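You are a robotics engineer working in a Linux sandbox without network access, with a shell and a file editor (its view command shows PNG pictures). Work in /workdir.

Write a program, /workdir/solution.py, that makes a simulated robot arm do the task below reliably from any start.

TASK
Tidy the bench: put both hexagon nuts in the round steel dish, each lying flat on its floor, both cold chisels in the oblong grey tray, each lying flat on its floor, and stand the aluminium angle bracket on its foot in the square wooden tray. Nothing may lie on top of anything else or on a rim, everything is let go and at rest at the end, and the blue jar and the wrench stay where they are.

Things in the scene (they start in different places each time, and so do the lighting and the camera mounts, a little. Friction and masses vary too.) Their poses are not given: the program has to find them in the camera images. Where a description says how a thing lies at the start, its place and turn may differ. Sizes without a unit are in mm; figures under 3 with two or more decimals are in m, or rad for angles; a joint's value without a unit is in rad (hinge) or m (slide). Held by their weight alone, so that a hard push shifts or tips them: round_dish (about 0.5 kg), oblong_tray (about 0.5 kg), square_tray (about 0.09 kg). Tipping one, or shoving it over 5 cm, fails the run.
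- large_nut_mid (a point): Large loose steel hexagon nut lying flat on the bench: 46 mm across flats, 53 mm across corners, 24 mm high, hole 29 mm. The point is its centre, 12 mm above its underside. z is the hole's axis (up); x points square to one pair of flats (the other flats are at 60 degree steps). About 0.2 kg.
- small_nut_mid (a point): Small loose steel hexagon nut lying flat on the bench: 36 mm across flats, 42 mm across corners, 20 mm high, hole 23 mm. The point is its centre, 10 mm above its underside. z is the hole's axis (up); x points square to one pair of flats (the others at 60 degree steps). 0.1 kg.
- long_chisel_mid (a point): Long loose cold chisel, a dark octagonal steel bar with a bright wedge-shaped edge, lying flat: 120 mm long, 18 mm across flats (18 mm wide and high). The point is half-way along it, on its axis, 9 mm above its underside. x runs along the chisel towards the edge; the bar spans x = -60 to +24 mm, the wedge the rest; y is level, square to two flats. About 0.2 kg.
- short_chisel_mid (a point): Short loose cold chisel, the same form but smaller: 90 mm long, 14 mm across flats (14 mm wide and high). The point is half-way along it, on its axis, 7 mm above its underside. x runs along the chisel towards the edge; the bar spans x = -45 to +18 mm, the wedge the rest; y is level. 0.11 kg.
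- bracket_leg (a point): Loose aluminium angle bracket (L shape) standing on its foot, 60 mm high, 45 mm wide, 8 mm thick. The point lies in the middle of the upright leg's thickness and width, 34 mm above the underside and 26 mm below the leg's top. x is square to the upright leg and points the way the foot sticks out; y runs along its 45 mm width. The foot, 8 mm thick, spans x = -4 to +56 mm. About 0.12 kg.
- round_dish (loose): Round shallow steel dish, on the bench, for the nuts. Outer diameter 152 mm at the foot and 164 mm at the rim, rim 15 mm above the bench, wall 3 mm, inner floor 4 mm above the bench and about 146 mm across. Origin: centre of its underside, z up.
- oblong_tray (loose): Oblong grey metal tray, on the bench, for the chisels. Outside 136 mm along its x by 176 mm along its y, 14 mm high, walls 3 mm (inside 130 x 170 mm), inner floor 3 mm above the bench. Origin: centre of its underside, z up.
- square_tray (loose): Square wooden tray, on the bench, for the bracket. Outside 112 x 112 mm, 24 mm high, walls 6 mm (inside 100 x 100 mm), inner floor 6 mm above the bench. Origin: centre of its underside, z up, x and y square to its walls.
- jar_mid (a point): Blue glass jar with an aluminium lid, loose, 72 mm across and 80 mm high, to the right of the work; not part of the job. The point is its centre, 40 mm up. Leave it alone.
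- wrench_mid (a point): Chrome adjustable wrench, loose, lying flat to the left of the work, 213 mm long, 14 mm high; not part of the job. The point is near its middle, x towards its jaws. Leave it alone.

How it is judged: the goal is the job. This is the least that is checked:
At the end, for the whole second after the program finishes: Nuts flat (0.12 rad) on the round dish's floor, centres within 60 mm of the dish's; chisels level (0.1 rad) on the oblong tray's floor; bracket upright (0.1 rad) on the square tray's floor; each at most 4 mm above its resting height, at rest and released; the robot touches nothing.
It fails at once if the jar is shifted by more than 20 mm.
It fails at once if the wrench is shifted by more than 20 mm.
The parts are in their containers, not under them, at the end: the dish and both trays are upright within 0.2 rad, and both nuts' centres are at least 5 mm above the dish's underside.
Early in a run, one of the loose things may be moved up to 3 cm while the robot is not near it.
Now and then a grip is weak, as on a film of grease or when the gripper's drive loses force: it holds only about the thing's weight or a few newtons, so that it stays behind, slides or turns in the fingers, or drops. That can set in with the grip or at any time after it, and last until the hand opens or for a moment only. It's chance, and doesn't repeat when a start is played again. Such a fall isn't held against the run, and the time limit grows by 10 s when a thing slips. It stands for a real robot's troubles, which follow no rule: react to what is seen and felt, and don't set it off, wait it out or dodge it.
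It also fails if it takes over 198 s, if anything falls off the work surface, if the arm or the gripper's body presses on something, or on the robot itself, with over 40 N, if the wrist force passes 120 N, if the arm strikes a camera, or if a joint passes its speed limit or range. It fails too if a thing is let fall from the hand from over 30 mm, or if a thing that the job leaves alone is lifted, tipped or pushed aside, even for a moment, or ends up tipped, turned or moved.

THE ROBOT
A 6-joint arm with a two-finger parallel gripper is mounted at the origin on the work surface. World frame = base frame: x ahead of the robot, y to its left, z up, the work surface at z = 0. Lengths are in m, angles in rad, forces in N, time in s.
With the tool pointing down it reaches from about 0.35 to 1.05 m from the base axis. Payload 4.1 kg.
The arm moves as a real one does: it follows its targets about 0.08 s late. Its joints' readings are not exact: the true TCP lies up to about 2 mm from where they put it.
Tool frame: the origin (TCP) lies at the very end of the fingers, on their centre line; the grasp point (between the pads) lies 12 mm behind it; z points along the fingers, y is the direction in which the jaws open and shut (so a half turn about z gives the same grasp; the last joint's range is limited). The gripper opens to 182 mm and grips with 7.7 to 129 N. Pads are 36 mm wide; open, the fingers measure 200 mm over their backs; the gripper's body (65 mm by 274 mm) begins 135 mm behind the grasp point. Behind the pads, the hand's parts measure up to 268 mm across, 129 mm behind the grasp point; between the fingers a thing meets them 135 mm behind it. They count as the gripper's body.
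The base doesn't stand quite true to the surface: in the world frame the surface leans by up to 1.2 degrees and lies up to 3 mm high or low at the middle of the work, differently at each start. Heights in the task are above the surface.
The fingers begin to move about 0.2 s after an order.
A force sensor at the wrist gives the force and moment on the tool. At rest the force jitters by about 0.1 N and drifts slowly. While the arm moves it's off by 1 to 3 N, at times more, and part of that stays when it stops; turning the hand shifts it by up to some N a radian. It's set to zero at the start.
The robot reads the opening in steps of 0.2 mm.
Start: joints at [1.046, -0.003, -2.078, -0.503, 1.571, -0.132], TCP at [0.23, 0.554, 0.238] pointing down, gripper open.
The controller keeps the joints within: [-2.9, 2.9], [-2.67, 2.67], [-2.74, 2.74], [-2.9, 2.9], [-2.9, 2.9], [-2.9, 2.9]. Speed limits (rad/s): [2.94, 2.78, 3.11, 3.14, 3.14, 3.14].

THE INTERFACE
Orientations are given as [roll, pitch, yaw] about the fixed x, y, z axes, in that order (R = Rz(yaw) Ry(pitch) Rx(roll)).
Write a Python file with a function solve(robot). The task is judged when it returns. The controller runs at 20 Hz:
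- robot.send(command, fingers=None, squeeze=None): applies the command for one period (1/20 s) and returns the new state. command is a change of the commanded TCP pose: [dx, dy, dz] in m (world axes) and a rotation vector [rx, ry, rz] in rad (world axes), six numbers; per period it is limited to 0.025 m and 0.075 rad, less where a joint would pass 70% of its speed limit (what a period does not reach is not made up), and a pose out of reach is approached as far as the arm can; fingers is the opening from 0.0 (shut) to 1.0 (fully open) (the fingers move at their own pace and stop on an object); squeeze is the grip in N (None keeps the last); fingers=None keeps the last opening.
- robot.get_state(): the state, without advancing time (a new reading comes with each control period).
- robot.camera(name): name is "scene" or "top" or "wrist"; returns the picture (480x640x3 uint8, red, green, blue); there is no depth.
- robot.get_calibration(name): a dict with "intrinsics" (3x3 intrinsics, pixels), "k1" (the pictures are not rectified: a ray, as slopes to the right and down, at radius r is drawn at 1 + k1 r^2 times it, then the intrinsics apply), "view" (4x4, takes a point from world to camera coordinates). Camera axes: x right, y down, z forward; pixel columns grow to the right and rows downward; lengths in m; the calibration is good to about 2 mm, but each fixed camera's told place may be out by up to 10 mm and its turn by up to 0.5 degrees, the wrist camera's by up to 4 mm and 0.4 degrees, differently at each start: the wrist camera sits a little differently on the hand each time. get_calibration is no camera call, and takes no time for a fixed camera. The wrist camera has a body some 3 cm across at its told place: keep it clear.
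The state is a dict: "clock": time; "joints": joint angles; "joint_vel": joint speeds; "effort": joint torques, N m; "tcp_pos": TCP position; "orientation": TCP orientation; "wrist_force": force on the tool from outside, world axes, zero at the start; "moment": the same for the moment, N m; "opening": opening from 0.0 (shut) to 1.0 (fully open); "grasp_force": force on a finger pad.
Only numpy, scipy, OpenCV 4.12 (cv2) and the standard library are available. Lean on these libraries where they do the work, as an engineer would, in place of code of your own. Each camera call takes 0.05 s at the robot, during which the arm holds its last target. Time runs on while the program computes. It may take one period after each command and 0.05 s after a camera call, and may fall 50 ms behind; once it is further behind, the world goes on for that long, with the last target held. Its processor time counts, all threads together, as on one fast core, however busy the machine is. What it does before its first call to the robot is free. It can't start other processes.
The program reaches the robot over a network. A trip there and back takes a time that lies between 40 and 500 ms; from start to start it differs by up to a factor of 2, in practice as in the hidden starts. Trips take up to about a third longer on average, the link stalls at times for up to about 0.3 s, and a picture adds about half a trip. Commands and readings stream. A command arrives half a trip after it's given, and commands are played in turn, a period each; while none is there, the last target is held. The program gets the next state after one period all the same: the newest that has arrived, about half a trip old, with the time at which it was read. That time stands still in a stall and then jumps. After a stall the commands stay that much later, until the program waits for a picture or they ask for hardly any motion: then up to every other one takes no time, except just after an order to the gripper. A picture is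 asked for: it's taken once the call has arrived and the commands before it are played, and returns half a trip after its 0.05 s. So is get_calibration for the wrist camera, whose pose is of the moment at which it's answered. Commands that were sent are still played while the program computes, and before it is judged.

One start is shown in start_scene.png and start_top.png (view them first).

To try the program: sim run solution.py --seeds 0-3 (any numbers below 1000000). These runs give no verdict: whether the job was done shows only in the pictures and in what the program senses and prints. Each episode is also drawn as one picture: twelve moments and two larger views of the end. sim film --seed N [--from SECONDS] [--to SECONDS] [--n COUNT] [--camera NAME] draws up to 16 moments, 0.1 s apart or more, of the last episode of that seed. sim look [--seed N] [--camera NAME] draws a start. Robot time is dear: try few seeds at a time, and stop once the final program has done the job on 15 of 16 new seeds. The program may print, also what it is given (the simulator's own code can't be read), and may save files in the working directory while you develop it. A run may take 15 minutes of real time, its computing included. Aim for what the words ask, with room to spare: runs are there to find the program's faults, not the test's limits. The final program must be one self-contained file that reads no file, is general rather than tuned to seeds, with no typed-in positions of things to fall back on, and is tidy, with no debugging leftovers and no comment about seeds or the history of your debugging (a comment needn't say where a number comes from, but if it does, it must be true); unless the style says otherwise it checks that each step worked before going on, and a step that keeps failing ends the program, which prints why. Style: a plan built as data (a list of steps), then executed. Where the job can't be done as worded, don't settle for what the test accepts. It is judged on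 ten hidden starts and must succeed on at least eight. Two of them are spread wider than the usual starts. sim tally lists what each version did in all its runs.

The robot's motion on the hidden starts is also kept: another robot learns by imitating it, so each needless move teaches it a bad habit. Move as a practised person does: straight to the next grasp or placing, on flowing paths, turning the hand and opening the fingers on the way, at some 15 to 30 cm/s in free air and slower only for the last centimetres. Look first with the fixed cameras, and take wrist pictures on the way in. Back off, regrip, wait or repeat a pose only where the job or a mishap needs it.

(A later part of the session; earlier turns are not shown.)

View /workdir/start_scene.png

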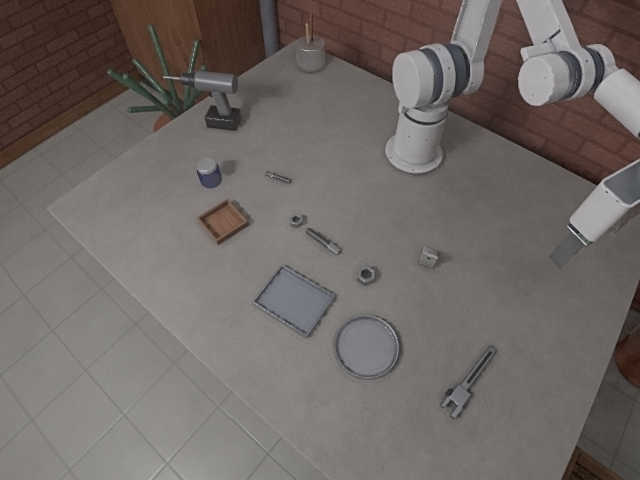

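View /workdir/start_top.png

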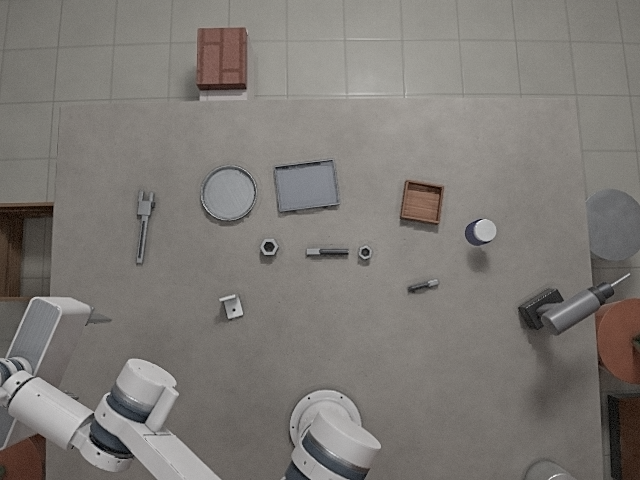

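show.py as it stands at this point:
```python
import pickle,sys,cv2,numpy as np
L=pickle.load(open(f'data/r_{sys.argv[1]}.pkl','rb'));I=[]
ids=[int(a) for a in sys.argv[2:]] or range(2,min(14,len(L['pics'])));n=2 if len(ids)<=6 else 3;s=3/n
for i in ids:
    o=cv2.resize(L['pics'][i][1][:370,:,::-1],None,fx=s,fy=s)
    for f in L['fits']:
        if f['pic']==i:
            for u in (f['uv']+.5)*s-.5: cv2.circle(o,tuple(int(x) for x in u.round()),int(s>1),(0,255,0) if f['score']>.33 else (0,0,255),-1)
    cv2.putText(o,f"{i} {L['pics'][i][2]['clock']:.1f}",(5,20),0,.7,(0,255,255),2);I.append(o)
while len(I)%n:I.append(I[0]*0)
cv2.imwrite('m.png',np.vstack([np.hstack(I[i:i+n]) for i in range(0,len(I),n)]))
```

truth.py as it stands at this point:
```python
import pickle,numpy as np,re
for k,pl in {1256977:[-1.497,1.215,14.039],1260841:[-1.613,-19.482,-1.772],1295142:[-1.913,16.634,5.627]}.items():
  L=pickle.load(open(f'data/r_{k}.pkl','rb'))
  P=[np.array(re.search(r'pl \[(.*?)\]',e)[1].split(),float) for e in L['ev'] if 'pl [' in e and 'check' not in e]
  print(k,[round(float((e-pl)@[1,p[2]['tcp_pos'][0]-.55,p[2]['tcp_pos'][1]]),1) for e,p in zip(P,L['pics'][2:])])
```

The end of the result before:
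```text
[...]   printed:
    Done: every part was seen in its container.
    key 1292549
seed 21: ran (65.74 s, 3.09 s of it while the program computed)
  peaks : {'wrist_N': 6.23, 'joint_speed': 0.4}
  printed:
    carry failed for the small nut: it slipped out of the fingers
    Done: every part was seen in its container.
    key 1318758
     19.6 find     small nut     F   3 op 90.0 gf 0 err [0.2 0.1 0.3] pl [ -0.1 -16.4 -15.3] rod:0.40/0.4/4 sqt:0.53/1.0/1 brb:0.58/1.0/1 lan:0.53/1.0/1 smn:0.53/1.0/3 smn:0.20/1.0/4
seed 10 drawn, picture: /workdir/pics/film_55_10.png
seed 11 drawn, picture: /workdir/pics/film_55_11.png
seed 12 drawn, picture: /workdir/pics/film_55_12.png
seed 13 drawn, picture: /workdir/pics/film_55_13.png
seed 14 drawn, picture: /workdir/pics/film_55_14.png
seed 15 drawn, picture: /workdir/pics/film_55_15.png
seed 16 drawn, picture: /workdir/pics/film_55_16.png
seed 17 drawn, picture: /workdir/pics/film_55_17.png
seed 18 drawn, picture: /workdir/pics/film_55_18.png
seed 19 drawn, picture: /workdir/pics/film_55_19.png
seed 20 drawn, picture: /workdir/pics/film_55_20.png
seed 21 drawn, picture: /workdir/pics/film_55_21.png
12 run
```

```bash
cd /workdir; cat > ends.py <<'E'
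import cv2,sys,glob,numpy as np
F=sorted(glob.glob(f'pics/film_{sys.argv[1]}_*.png'));I=[]
for f in F:
    im=cv2.imread(f);o=np.hstack([im[745:1000,170:430],im[775:1030,740:1120]]);cv2.putText(o,f.split('_')[-1][:-4],(3,20),0,.7,(0,255,255),2);I.append(o)
while len(I)%3:I.append(I[0]*0)
cv2.imwrite('m2.png',np.vstack([np.hstack(I[i:i+3]) for i in range(0,len(I),3)]))
E
python3 ends.py 55; python3 show.py 1270473; python3 - <<'E'
import pickle,glob,numpy as np
np.set_printoptions(precision=3,suppress=True)
for k in (1287232,1276098,1318758,1270473):
    L=pickle.load(open(f'data/r_{k}.pkl','rb'));S=L['states']
    if k in(1276098,1270473):print('\n'.join(L['ev']))
    op=np.array([s[2]['opening']*182 for s in S])
    for i in np.flatnonzero((op[1:]<5)&(op[:-1]>=5))[:1]:
        for q,o,s in S[i-26:i+2:2]: print(k,round(s['clock'],2),q[:3],s['tcp_pos'],round(s['opening']*182,1),round(s['grasp_force'],1),s['wrist_force'].round(1))
E
```

View /workdir/m2.png

View /workdir/m.png

```text
1287232 48.02 [ 0.518 -0.168  0.005] [ 0.518 -0.167  0.006] 73.9 0.0 [ 0.3 -0.2  0.6]
1287232 48.13 [ 0.518 -0.168  0.005] [ 0.519 -0.167  0.006] 49.0 0.0 [-0.  -0.6  1.5]
1287232 48.22 [ 0.518 -0.168  0.005] [ 0.519 -0.167  0.006] 46.0 25.0 [-0.   0.4  2.1]
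1287232 48.34 [ 0.518 -0.168  0.006] [ 0.519 -0.167  0.006] 46.0 12.3 [0.2 0.3 1.6]
1287232 48.44 [ 0.518 -0.168  0.006] [ 0.519 -0.167  0.006] 46.0 9.8 [0.8 0.6 1.4]
1287232 48.55 [ 0.518 -0.168  0.008] [ 0.518 -0.168  0.006] 46.0 9.8 [0.8 0.6 1.4]
1287232 48.61 [ 0.518 -0.168  0.012] [ 0.518 -0.168  0.006] 46.0 9.8 [0.9 0.6 1.2]
1287232 48.73 [ 0.518 -0.168  0.018] [ 0.518 -0.168  0.006] 46.0 9.8 [1.  0.4 1. ]
1287232 48.83 [ 0.518 -0.168  0.027] [ 0.518 -0.168  0.006] 46.0 9.8 [0.9 0.4 1.1]
1287232 48.94 [ 0.519 -0.165  0.037] [ 0.518 -0.168  0.006] 46.0 9.8 [ 1.1  0.2 -0.1]
1287232 49.04 [ 0.52  -0.159  0.047] [ 0.518 -0.168  0.008] 46.0 9.8 [ 0.9  0.6 -0.9]
1287232 49.12 [ 0.522 -0.149  0.055] [ 0.517 -0.167  0.011] 46.0 9.8 [ 0.9  0.2 -0.5]
1287232 49.24 [ 0.526 -0.134  0.061] [ 0.518 -0.168  0.021] 42.1 0.1 [ 0.1 -1.1  1.2]
1287232 49.34 [ 0.529 -0.117  0.065] [ 0.518 -0.168  0.032] 6.2 0.0 [ 0.3 -0.2  0.3]
  2.1 approach bracket       F   1 op 50.0 gf 0 err [-0.3  0.2  0.7] pl [2.7 5.5 1.5] rod:0.44/0.5/5 sqt:0.51/0.7/21 lan:0.46/0.6/6 smn:0.59/1.0/5 brb:0.46/1.0/5 shc:0.37/1.0/5
  5.4 grasp    bracket       F   9 op 8.0 gf 25 err [0.8 0.4 1.2] 
  7.7 carry    bracket       F  10 op 8.0 gf 25 err [-0.1  1.   1. ] pl [ 2.7 14.5  1.5] rod:0.45/0.4/3 sqt:0.49/0.8/3
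 10.5 set_down bracket       F   2 op 12.0 gf 0 err [0.5 0.1 1.2] 
 12.1 approach large nut     F   3 op 78.0 gf 0 err [0.5 0.5 0.8] pl [ 3.2 12.9  0.7] sqt:0.45/0.5/0 lan:0.62/1.0/1 smn:0.62/1.0/2
 14.8 grasp    large nut     F   5 op 45.8 gf 25 err [0.6 0.7 1. ] 
 16.9 carry    large nut     F   5 op 45.8 gf 25 err [-0.2  0.1  0.8] pl [ 3.1 14.   1.5] rod:0.37/0.7/0 wrw:0.34/0.5/13
 20.0 set_down large nut     F  19 op 47.6 gf 0 err [ 2.7  1.9 -0.1] 
 21.9 approach small nut     F   2 op 68.1 gf 0 err [-0.6  0.6  0.2] pl [ 3.4 14.3  1.5] rod:0.41/0.4/3 sqt:0.50/0.4/1 lan:0.42/0.8/3 smn:0.61/1.0/1
 24.7 grasp    small nut     F   4 op 35.7 gf 25 err [-0.4  0.5  0.5] 
 26.8 carry    small nut     F   4 op 35.7 gf 25 err [0.1 0.5 1.1] pl [ 3.3 14.5  1.3] rod:0.36/0.6/0 sqt:0.45/0.4/4 lan:0.63/0.4/2
 29.8 set_down small nut     F   3 op 42.1 gf 0 err [0.5 0.7 1.4] 
 31.6 approach short chisel  F   2 op 50.0 gf 0 err [ 0.5 -0.3  1. ] pl [ 3.1 14.8  1.3] rod:0.54/0.9/2 lan:0.59/1.0/1 smn:0.63/1.0/2 wrw:0.40/0.8/5 shc:0.58/1.0/2
 34.6 grasp    short chisel  F   3 op 13.6 gf 25 err [-0.   0.9  0.9] 
 36.8 carry    short chisel  F   9 op 0.5 gf 0 err [ -4.6  31.6 -17.5] 
 37.8 find     short chisel  F   2 op 90.0 gf 0 err [-0.3  0.1 -0. ] pl [ 3.  15.3  1.3] rod:0.59/0.8/1 lan:0.59/1.0/0 smn:0.61/1.0/0 wrw:0.45/1.0/6 shc:0.56/1.0/3
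 39.5 grasp    short chisel  F   3 op 13.6 gf 25 err [0.3 0.7 1. ] 
 42.0 carry    short chisel  F   4 op 13.6 gf 25 err [-0.1  0.7  0.8] pl [ 2.8 14.8  1.8] obt:0.53/0.7/6 loc:0.55/1.0/6
 46.3 set_down short chisel  F   2 op 15.4 gf 0 err [ 1.  -0.5  1.8] 
 48.0 approach long chisel   F   2 op 50.0 gf 0 err [0.4 0.4 0.7] pl [ 2.6 14.6  2. ] obt:0.59/1.0/1 shc:0.42/1.0/2 jaj:0.36/0.3/3 loc:0.58/1.0/1
 50.6 grasp    long chisel   F   3 op 17.7 gf 25 err [0.3 0.7 0.8] 
 52.7 carry    long chisel   F   5 op 17.7 gf 25 err [-0.1  0.7  0.9] pl [ 2.6 14.1  2.1] obt:0.58/0.7/2 shc:0.53/1.0/2
 55.1 set_down long chisel   F   3 op 24.1 gf 0 err [0.8 0.4 1.3] 
 56.8 withdraw               F   1 op 29.7 gf 0 err [-0.1  0.7 -0. ] pl [ 2.5 13.6  2.2] obt:0.52/0.8/2 loc:0.59/1.0/0 shc:0.58/0.9/1
 59.0 check    bracket       F   0 op 29.7 gf 0 err [-0.1  0.7 -0. ] pl [ 2.5 13.6  2.2] sqt:0.44/1.0/10 brb:0.45/1.0/2
1276098 36.28 [0.465 0.359 0.007] [0.465 0.36  0.008] 46.0 0.0 [ 0.2 -0.6  0.2]
1276098 36.39 [0.465 0.359 0.007] [0.465 0.36  0.008] 46.0 0.0 [-0.1 -0.6  0.1]
1276098 36.49 [0.465 0.359 0.007] [0.465 0.36  0.008] 46.0 0.0 [-0.2 -0.4 -0. ]
1276098 36.58 [0.465 0.359 0.007] [0.465 0.36  0.008] 44.2 0.0 [-0.  -0.4  0.1]
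1276098 36.68 [0.465 0.359 0.007] [0.465 0.36  0.008] 23.0 0.0 [ 0.  -0.7  0.3]
1276098 36.79 [0.465 0.359 0.007] [0.465 0.36  0.008] 13.6 25.0 [-0.6 -0.6  3.2]
1276098 36.87 [0.465 0.359 0.007] [0.465 0.36  0.008] 13.6 25.0 [-0.5 -0.6  3. ]
1276098 36.98 [0.465 0.359 0.007] [0.465 0.36  0.008] 13.8 9.3 [ 0.  -0.4  1.4]
1276098 37.08 [0.465 0.359 0.009] [0.465 0.36  0.008] 13.8 9.2 [-0.1 -0.5  1.4]
1276098 37.18 [0.465 0.359 0.013] [0.465 0.36  0.008] 13.8 9.2 [-0.  -0.4  1.4]
1276098 37.28 [0.465 0.358 0.019] [0.465 0.36  0.008] 13.8 9.2 [ 0.  -0.4  1.3]
1276098 37.38 [0.465 0.356 0.027] [0.465 0.36  0.008] 13.8 9.2 [ 0.  -0.4  1.2]
1276098 37.48 [0.466 0.349 0.035] [0.464 0.36  0.009] 13.8 9.2 [-0.2 -0.5 -1. ]
1276098 37.57 [0.468 0.338 0.042] [0.464 0.36  0.013] 7.4 1.7 [ 1.6 -0.8  0.9]
1318758 18.18 [ 0.487 -0.044  0.008] [ 0.488 -0.043  0.01 ] 66.1 0.0 [0.3 0.  0.1]
1318758 18.29 [ 0.487 -0.044  0.008] [ 0.487 -0.043  0.009] 44.9 0.0 [ 0.1 -0.1  0. ]
1318758 18.38 [ 0.487 -0.044  0.008] [ 0.487 -0.043  0.009] 35.7 25.0 [-0.4 -0.3  5.5]
1318758 18.5 [ 0.487 -0.044  0.008] [ 0.487 -0.043  0.009] 35.7 25.0 [-0.4 -0.3  5.8]
1318758 18.57 [ 0.487 -0.044  0.009] [ 0.487 -0.043  0.009] 35.9 8.1 [ 0.2 -0.4  0.9]
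1318758 18.7 [ 0.487 -0.044  0.011] [ 0.487 -0.043  0.009] 35.9 3.9 [ 0.2 -0.3  0.6]
1318758 18.8 [ 0.487 -0.044  0.015] [ 0.487 -0.043  0.009] 35.9 3.9 [ 0.2 -0.3  0.6]
1318758 18.89 [ 0.487 -0.044  0.021] [ 0.487 -0.043  0.009] 35.9 3.9 [ 0.3 -0.4  0.6]
1318758 18.97 [ 0.488 -0.045  0.029] [ 0.487 -0.043  0.009] 35.9 3.9 [ 0.3 -0.2  0.6]
1318758 19.08 [ 0.492 -0.047  0.038] [ 0.487 -0.043  0.009] 35.9 3.9 [ 0.2 -0.2 -0.3]
1318758 19.18 [ 0.498 -0.052  0.047] [ 0.486 -0.043  0.01 ] 35.9 3.9 [ 0.6 -0.  -1. ]
1318758 19.3 [ 0.508 -0.06   0.054] [ 0.485 -0.043  0.015] 35.9 3.9 [ 0.3 -0.1 -0.6]
1318758 19.4 [ 0.523 -0.071  0.059] [ 0.484 -0.042  0.023] 24.8 0.0 [ 1.  -0.1  0.4]
1318758 19.47 [ 0.534 -0.08   0.062] [ 0.483 -0.042  0.028] 6.0 0.0 [-0.2  0.3 -0.6]
  2.0 approach bracket       F   2 op 50.0 gf 0 err [-0.1  0.   0.9] pl [ 0.3 12.9  8. ] wrw:0.43/1.0/7 brb:0.45/1.0/11
  4.8 grasp    bracket       F   2 op 8.0 gf 25 err [0.3 0.6 0.9] 
  6.9 carry    bracket       F   3 op 8.0 gf 25 err [0.2 0.3 0.6] pl [0.6 9.6 7.1] sqt:0.50/0.8/5 wrw:0.48/0.6/5
  9.1 set_down bracket       F   3 op 14.3 gf 0 err [0.6 0.7 1.3] 
 10.7 approach large nut     F   4 op 78.0 gf 0 err [0.5 0.4 0.7] pl [0.9 8.9 6.9] rod:0.51/0.7/6 sqt:0.54/0.4/1 lan:0.66/1.0/4 loc:0.46/0.4/6 shc:0.55/1.0/6
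 13.5 grasp    large nut     F   2 op 45.8 gf 25 err [0.5 0.5 1. ] 
 15.8 carry    large nut     F  10 op 45.8 gf 25 err [-0.7  1.1  0.8] pl [0.2 9.1 8.4] rod:0.36/0.8/2 sqt:0.44/0.5/1 brb:0.26/0.4/5
 18.1 set_down large nut     F   3 op 51.1 gf 0 err [0.9 0.6 1.4] 
 19.7 approach short chisel  F   2 op 50.0 gf 0 err [0.3 0.4 0.9] pl [-0.2 10.7  9.3] rod:0.47/1.0/2 obt:0.56/0.4/35 lan:0.50/1.0/1 loc:0.60/1.0/3 shc:0.57/1.0/1
 22.0 grasp    short chisel  F   3 op 13.6 gf 25 err [0.3 0.3 0.8] 
 24.3 carry    short chisel  F   4 op 13.6 gf 25 err [0.2 0.6 0.9] pl [-0.3 10.7  9.5] obt:0.57/0.7/32 jaj:0.35/0.7/8 smn:0.58/1.0/6
 27.1 set_down short chisel  F   3 op 18.9 gf 0 err [ 1.  -0.3  1.8] 
 28.8 approach long chisel   F   2 op 50.0 gf 0 err [0.8 0.2 1.5] pl [-0.4 10.3  9.7] rod:0.44/0.4/3 obt:0.68/0.7/1 lan:0.43/0.7/1 shc:0.61/1.0/1 loc:0.67/1.0/1
 32.1 grasp    long chisel   F   8 op 17.7 gf 25 err [0.5 0.7 0.9] 
 34.2 carry    long chisel   F   4 op 17.7 gf 25 err [0.2 1.2 0.8] pl [-0.5  9.6  9.7] obt:0.49/0.7/5 shc:0.44/1.0/0 jaj:0.31/0.6/1 smn:0.58/1.0/1
 37.5 set_down long chisel   F   8 op 20.5 gf 0 err [ 1.  -4.3  3.1] 
 39.3 approach small nut     F   2 op 68.1 gf 0 err [0.4 0.3 1.5] pl [-0.4  9.4  9.8] obt:0.62/1.0/4 loc:0.51/1.0/6 shc:0.51/1.0/0 jaj:0.31/0.5/1 smn:0.66/1.0/1
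 42.6 grasp    small nut     F   3 op 35.9 gf 25 err [0.2 0.5 0.8] 
 44.7 carry    small nut     F   3 op 35.7 gf 25 err [0.  0.6 0.9] pl [-0.5  9.9  9.7] rod:0.36/0.6/3 lan:0.55/0.4/1
 48.4 set_down small nut     F  11 op 45.4 gf 0 err [ 1.6  0.5 -0.1] 
 50.4 withdraw               F   2 op 47.7 gf 0 err [0.2 0.6 0.6] pl [-0.5 10.3  9.6] rod:0.43/0.8/3 lan:0.52/1.0/2 smn:0.46/1.0/3
 52.6 check    bracket       F   0 op 47.7 gf 0 err [0.2 0.6 0.6] pl [-0.5 10.3  9.6] sqt:0.47/1.0/9 brb:0.55/1.0/2
```

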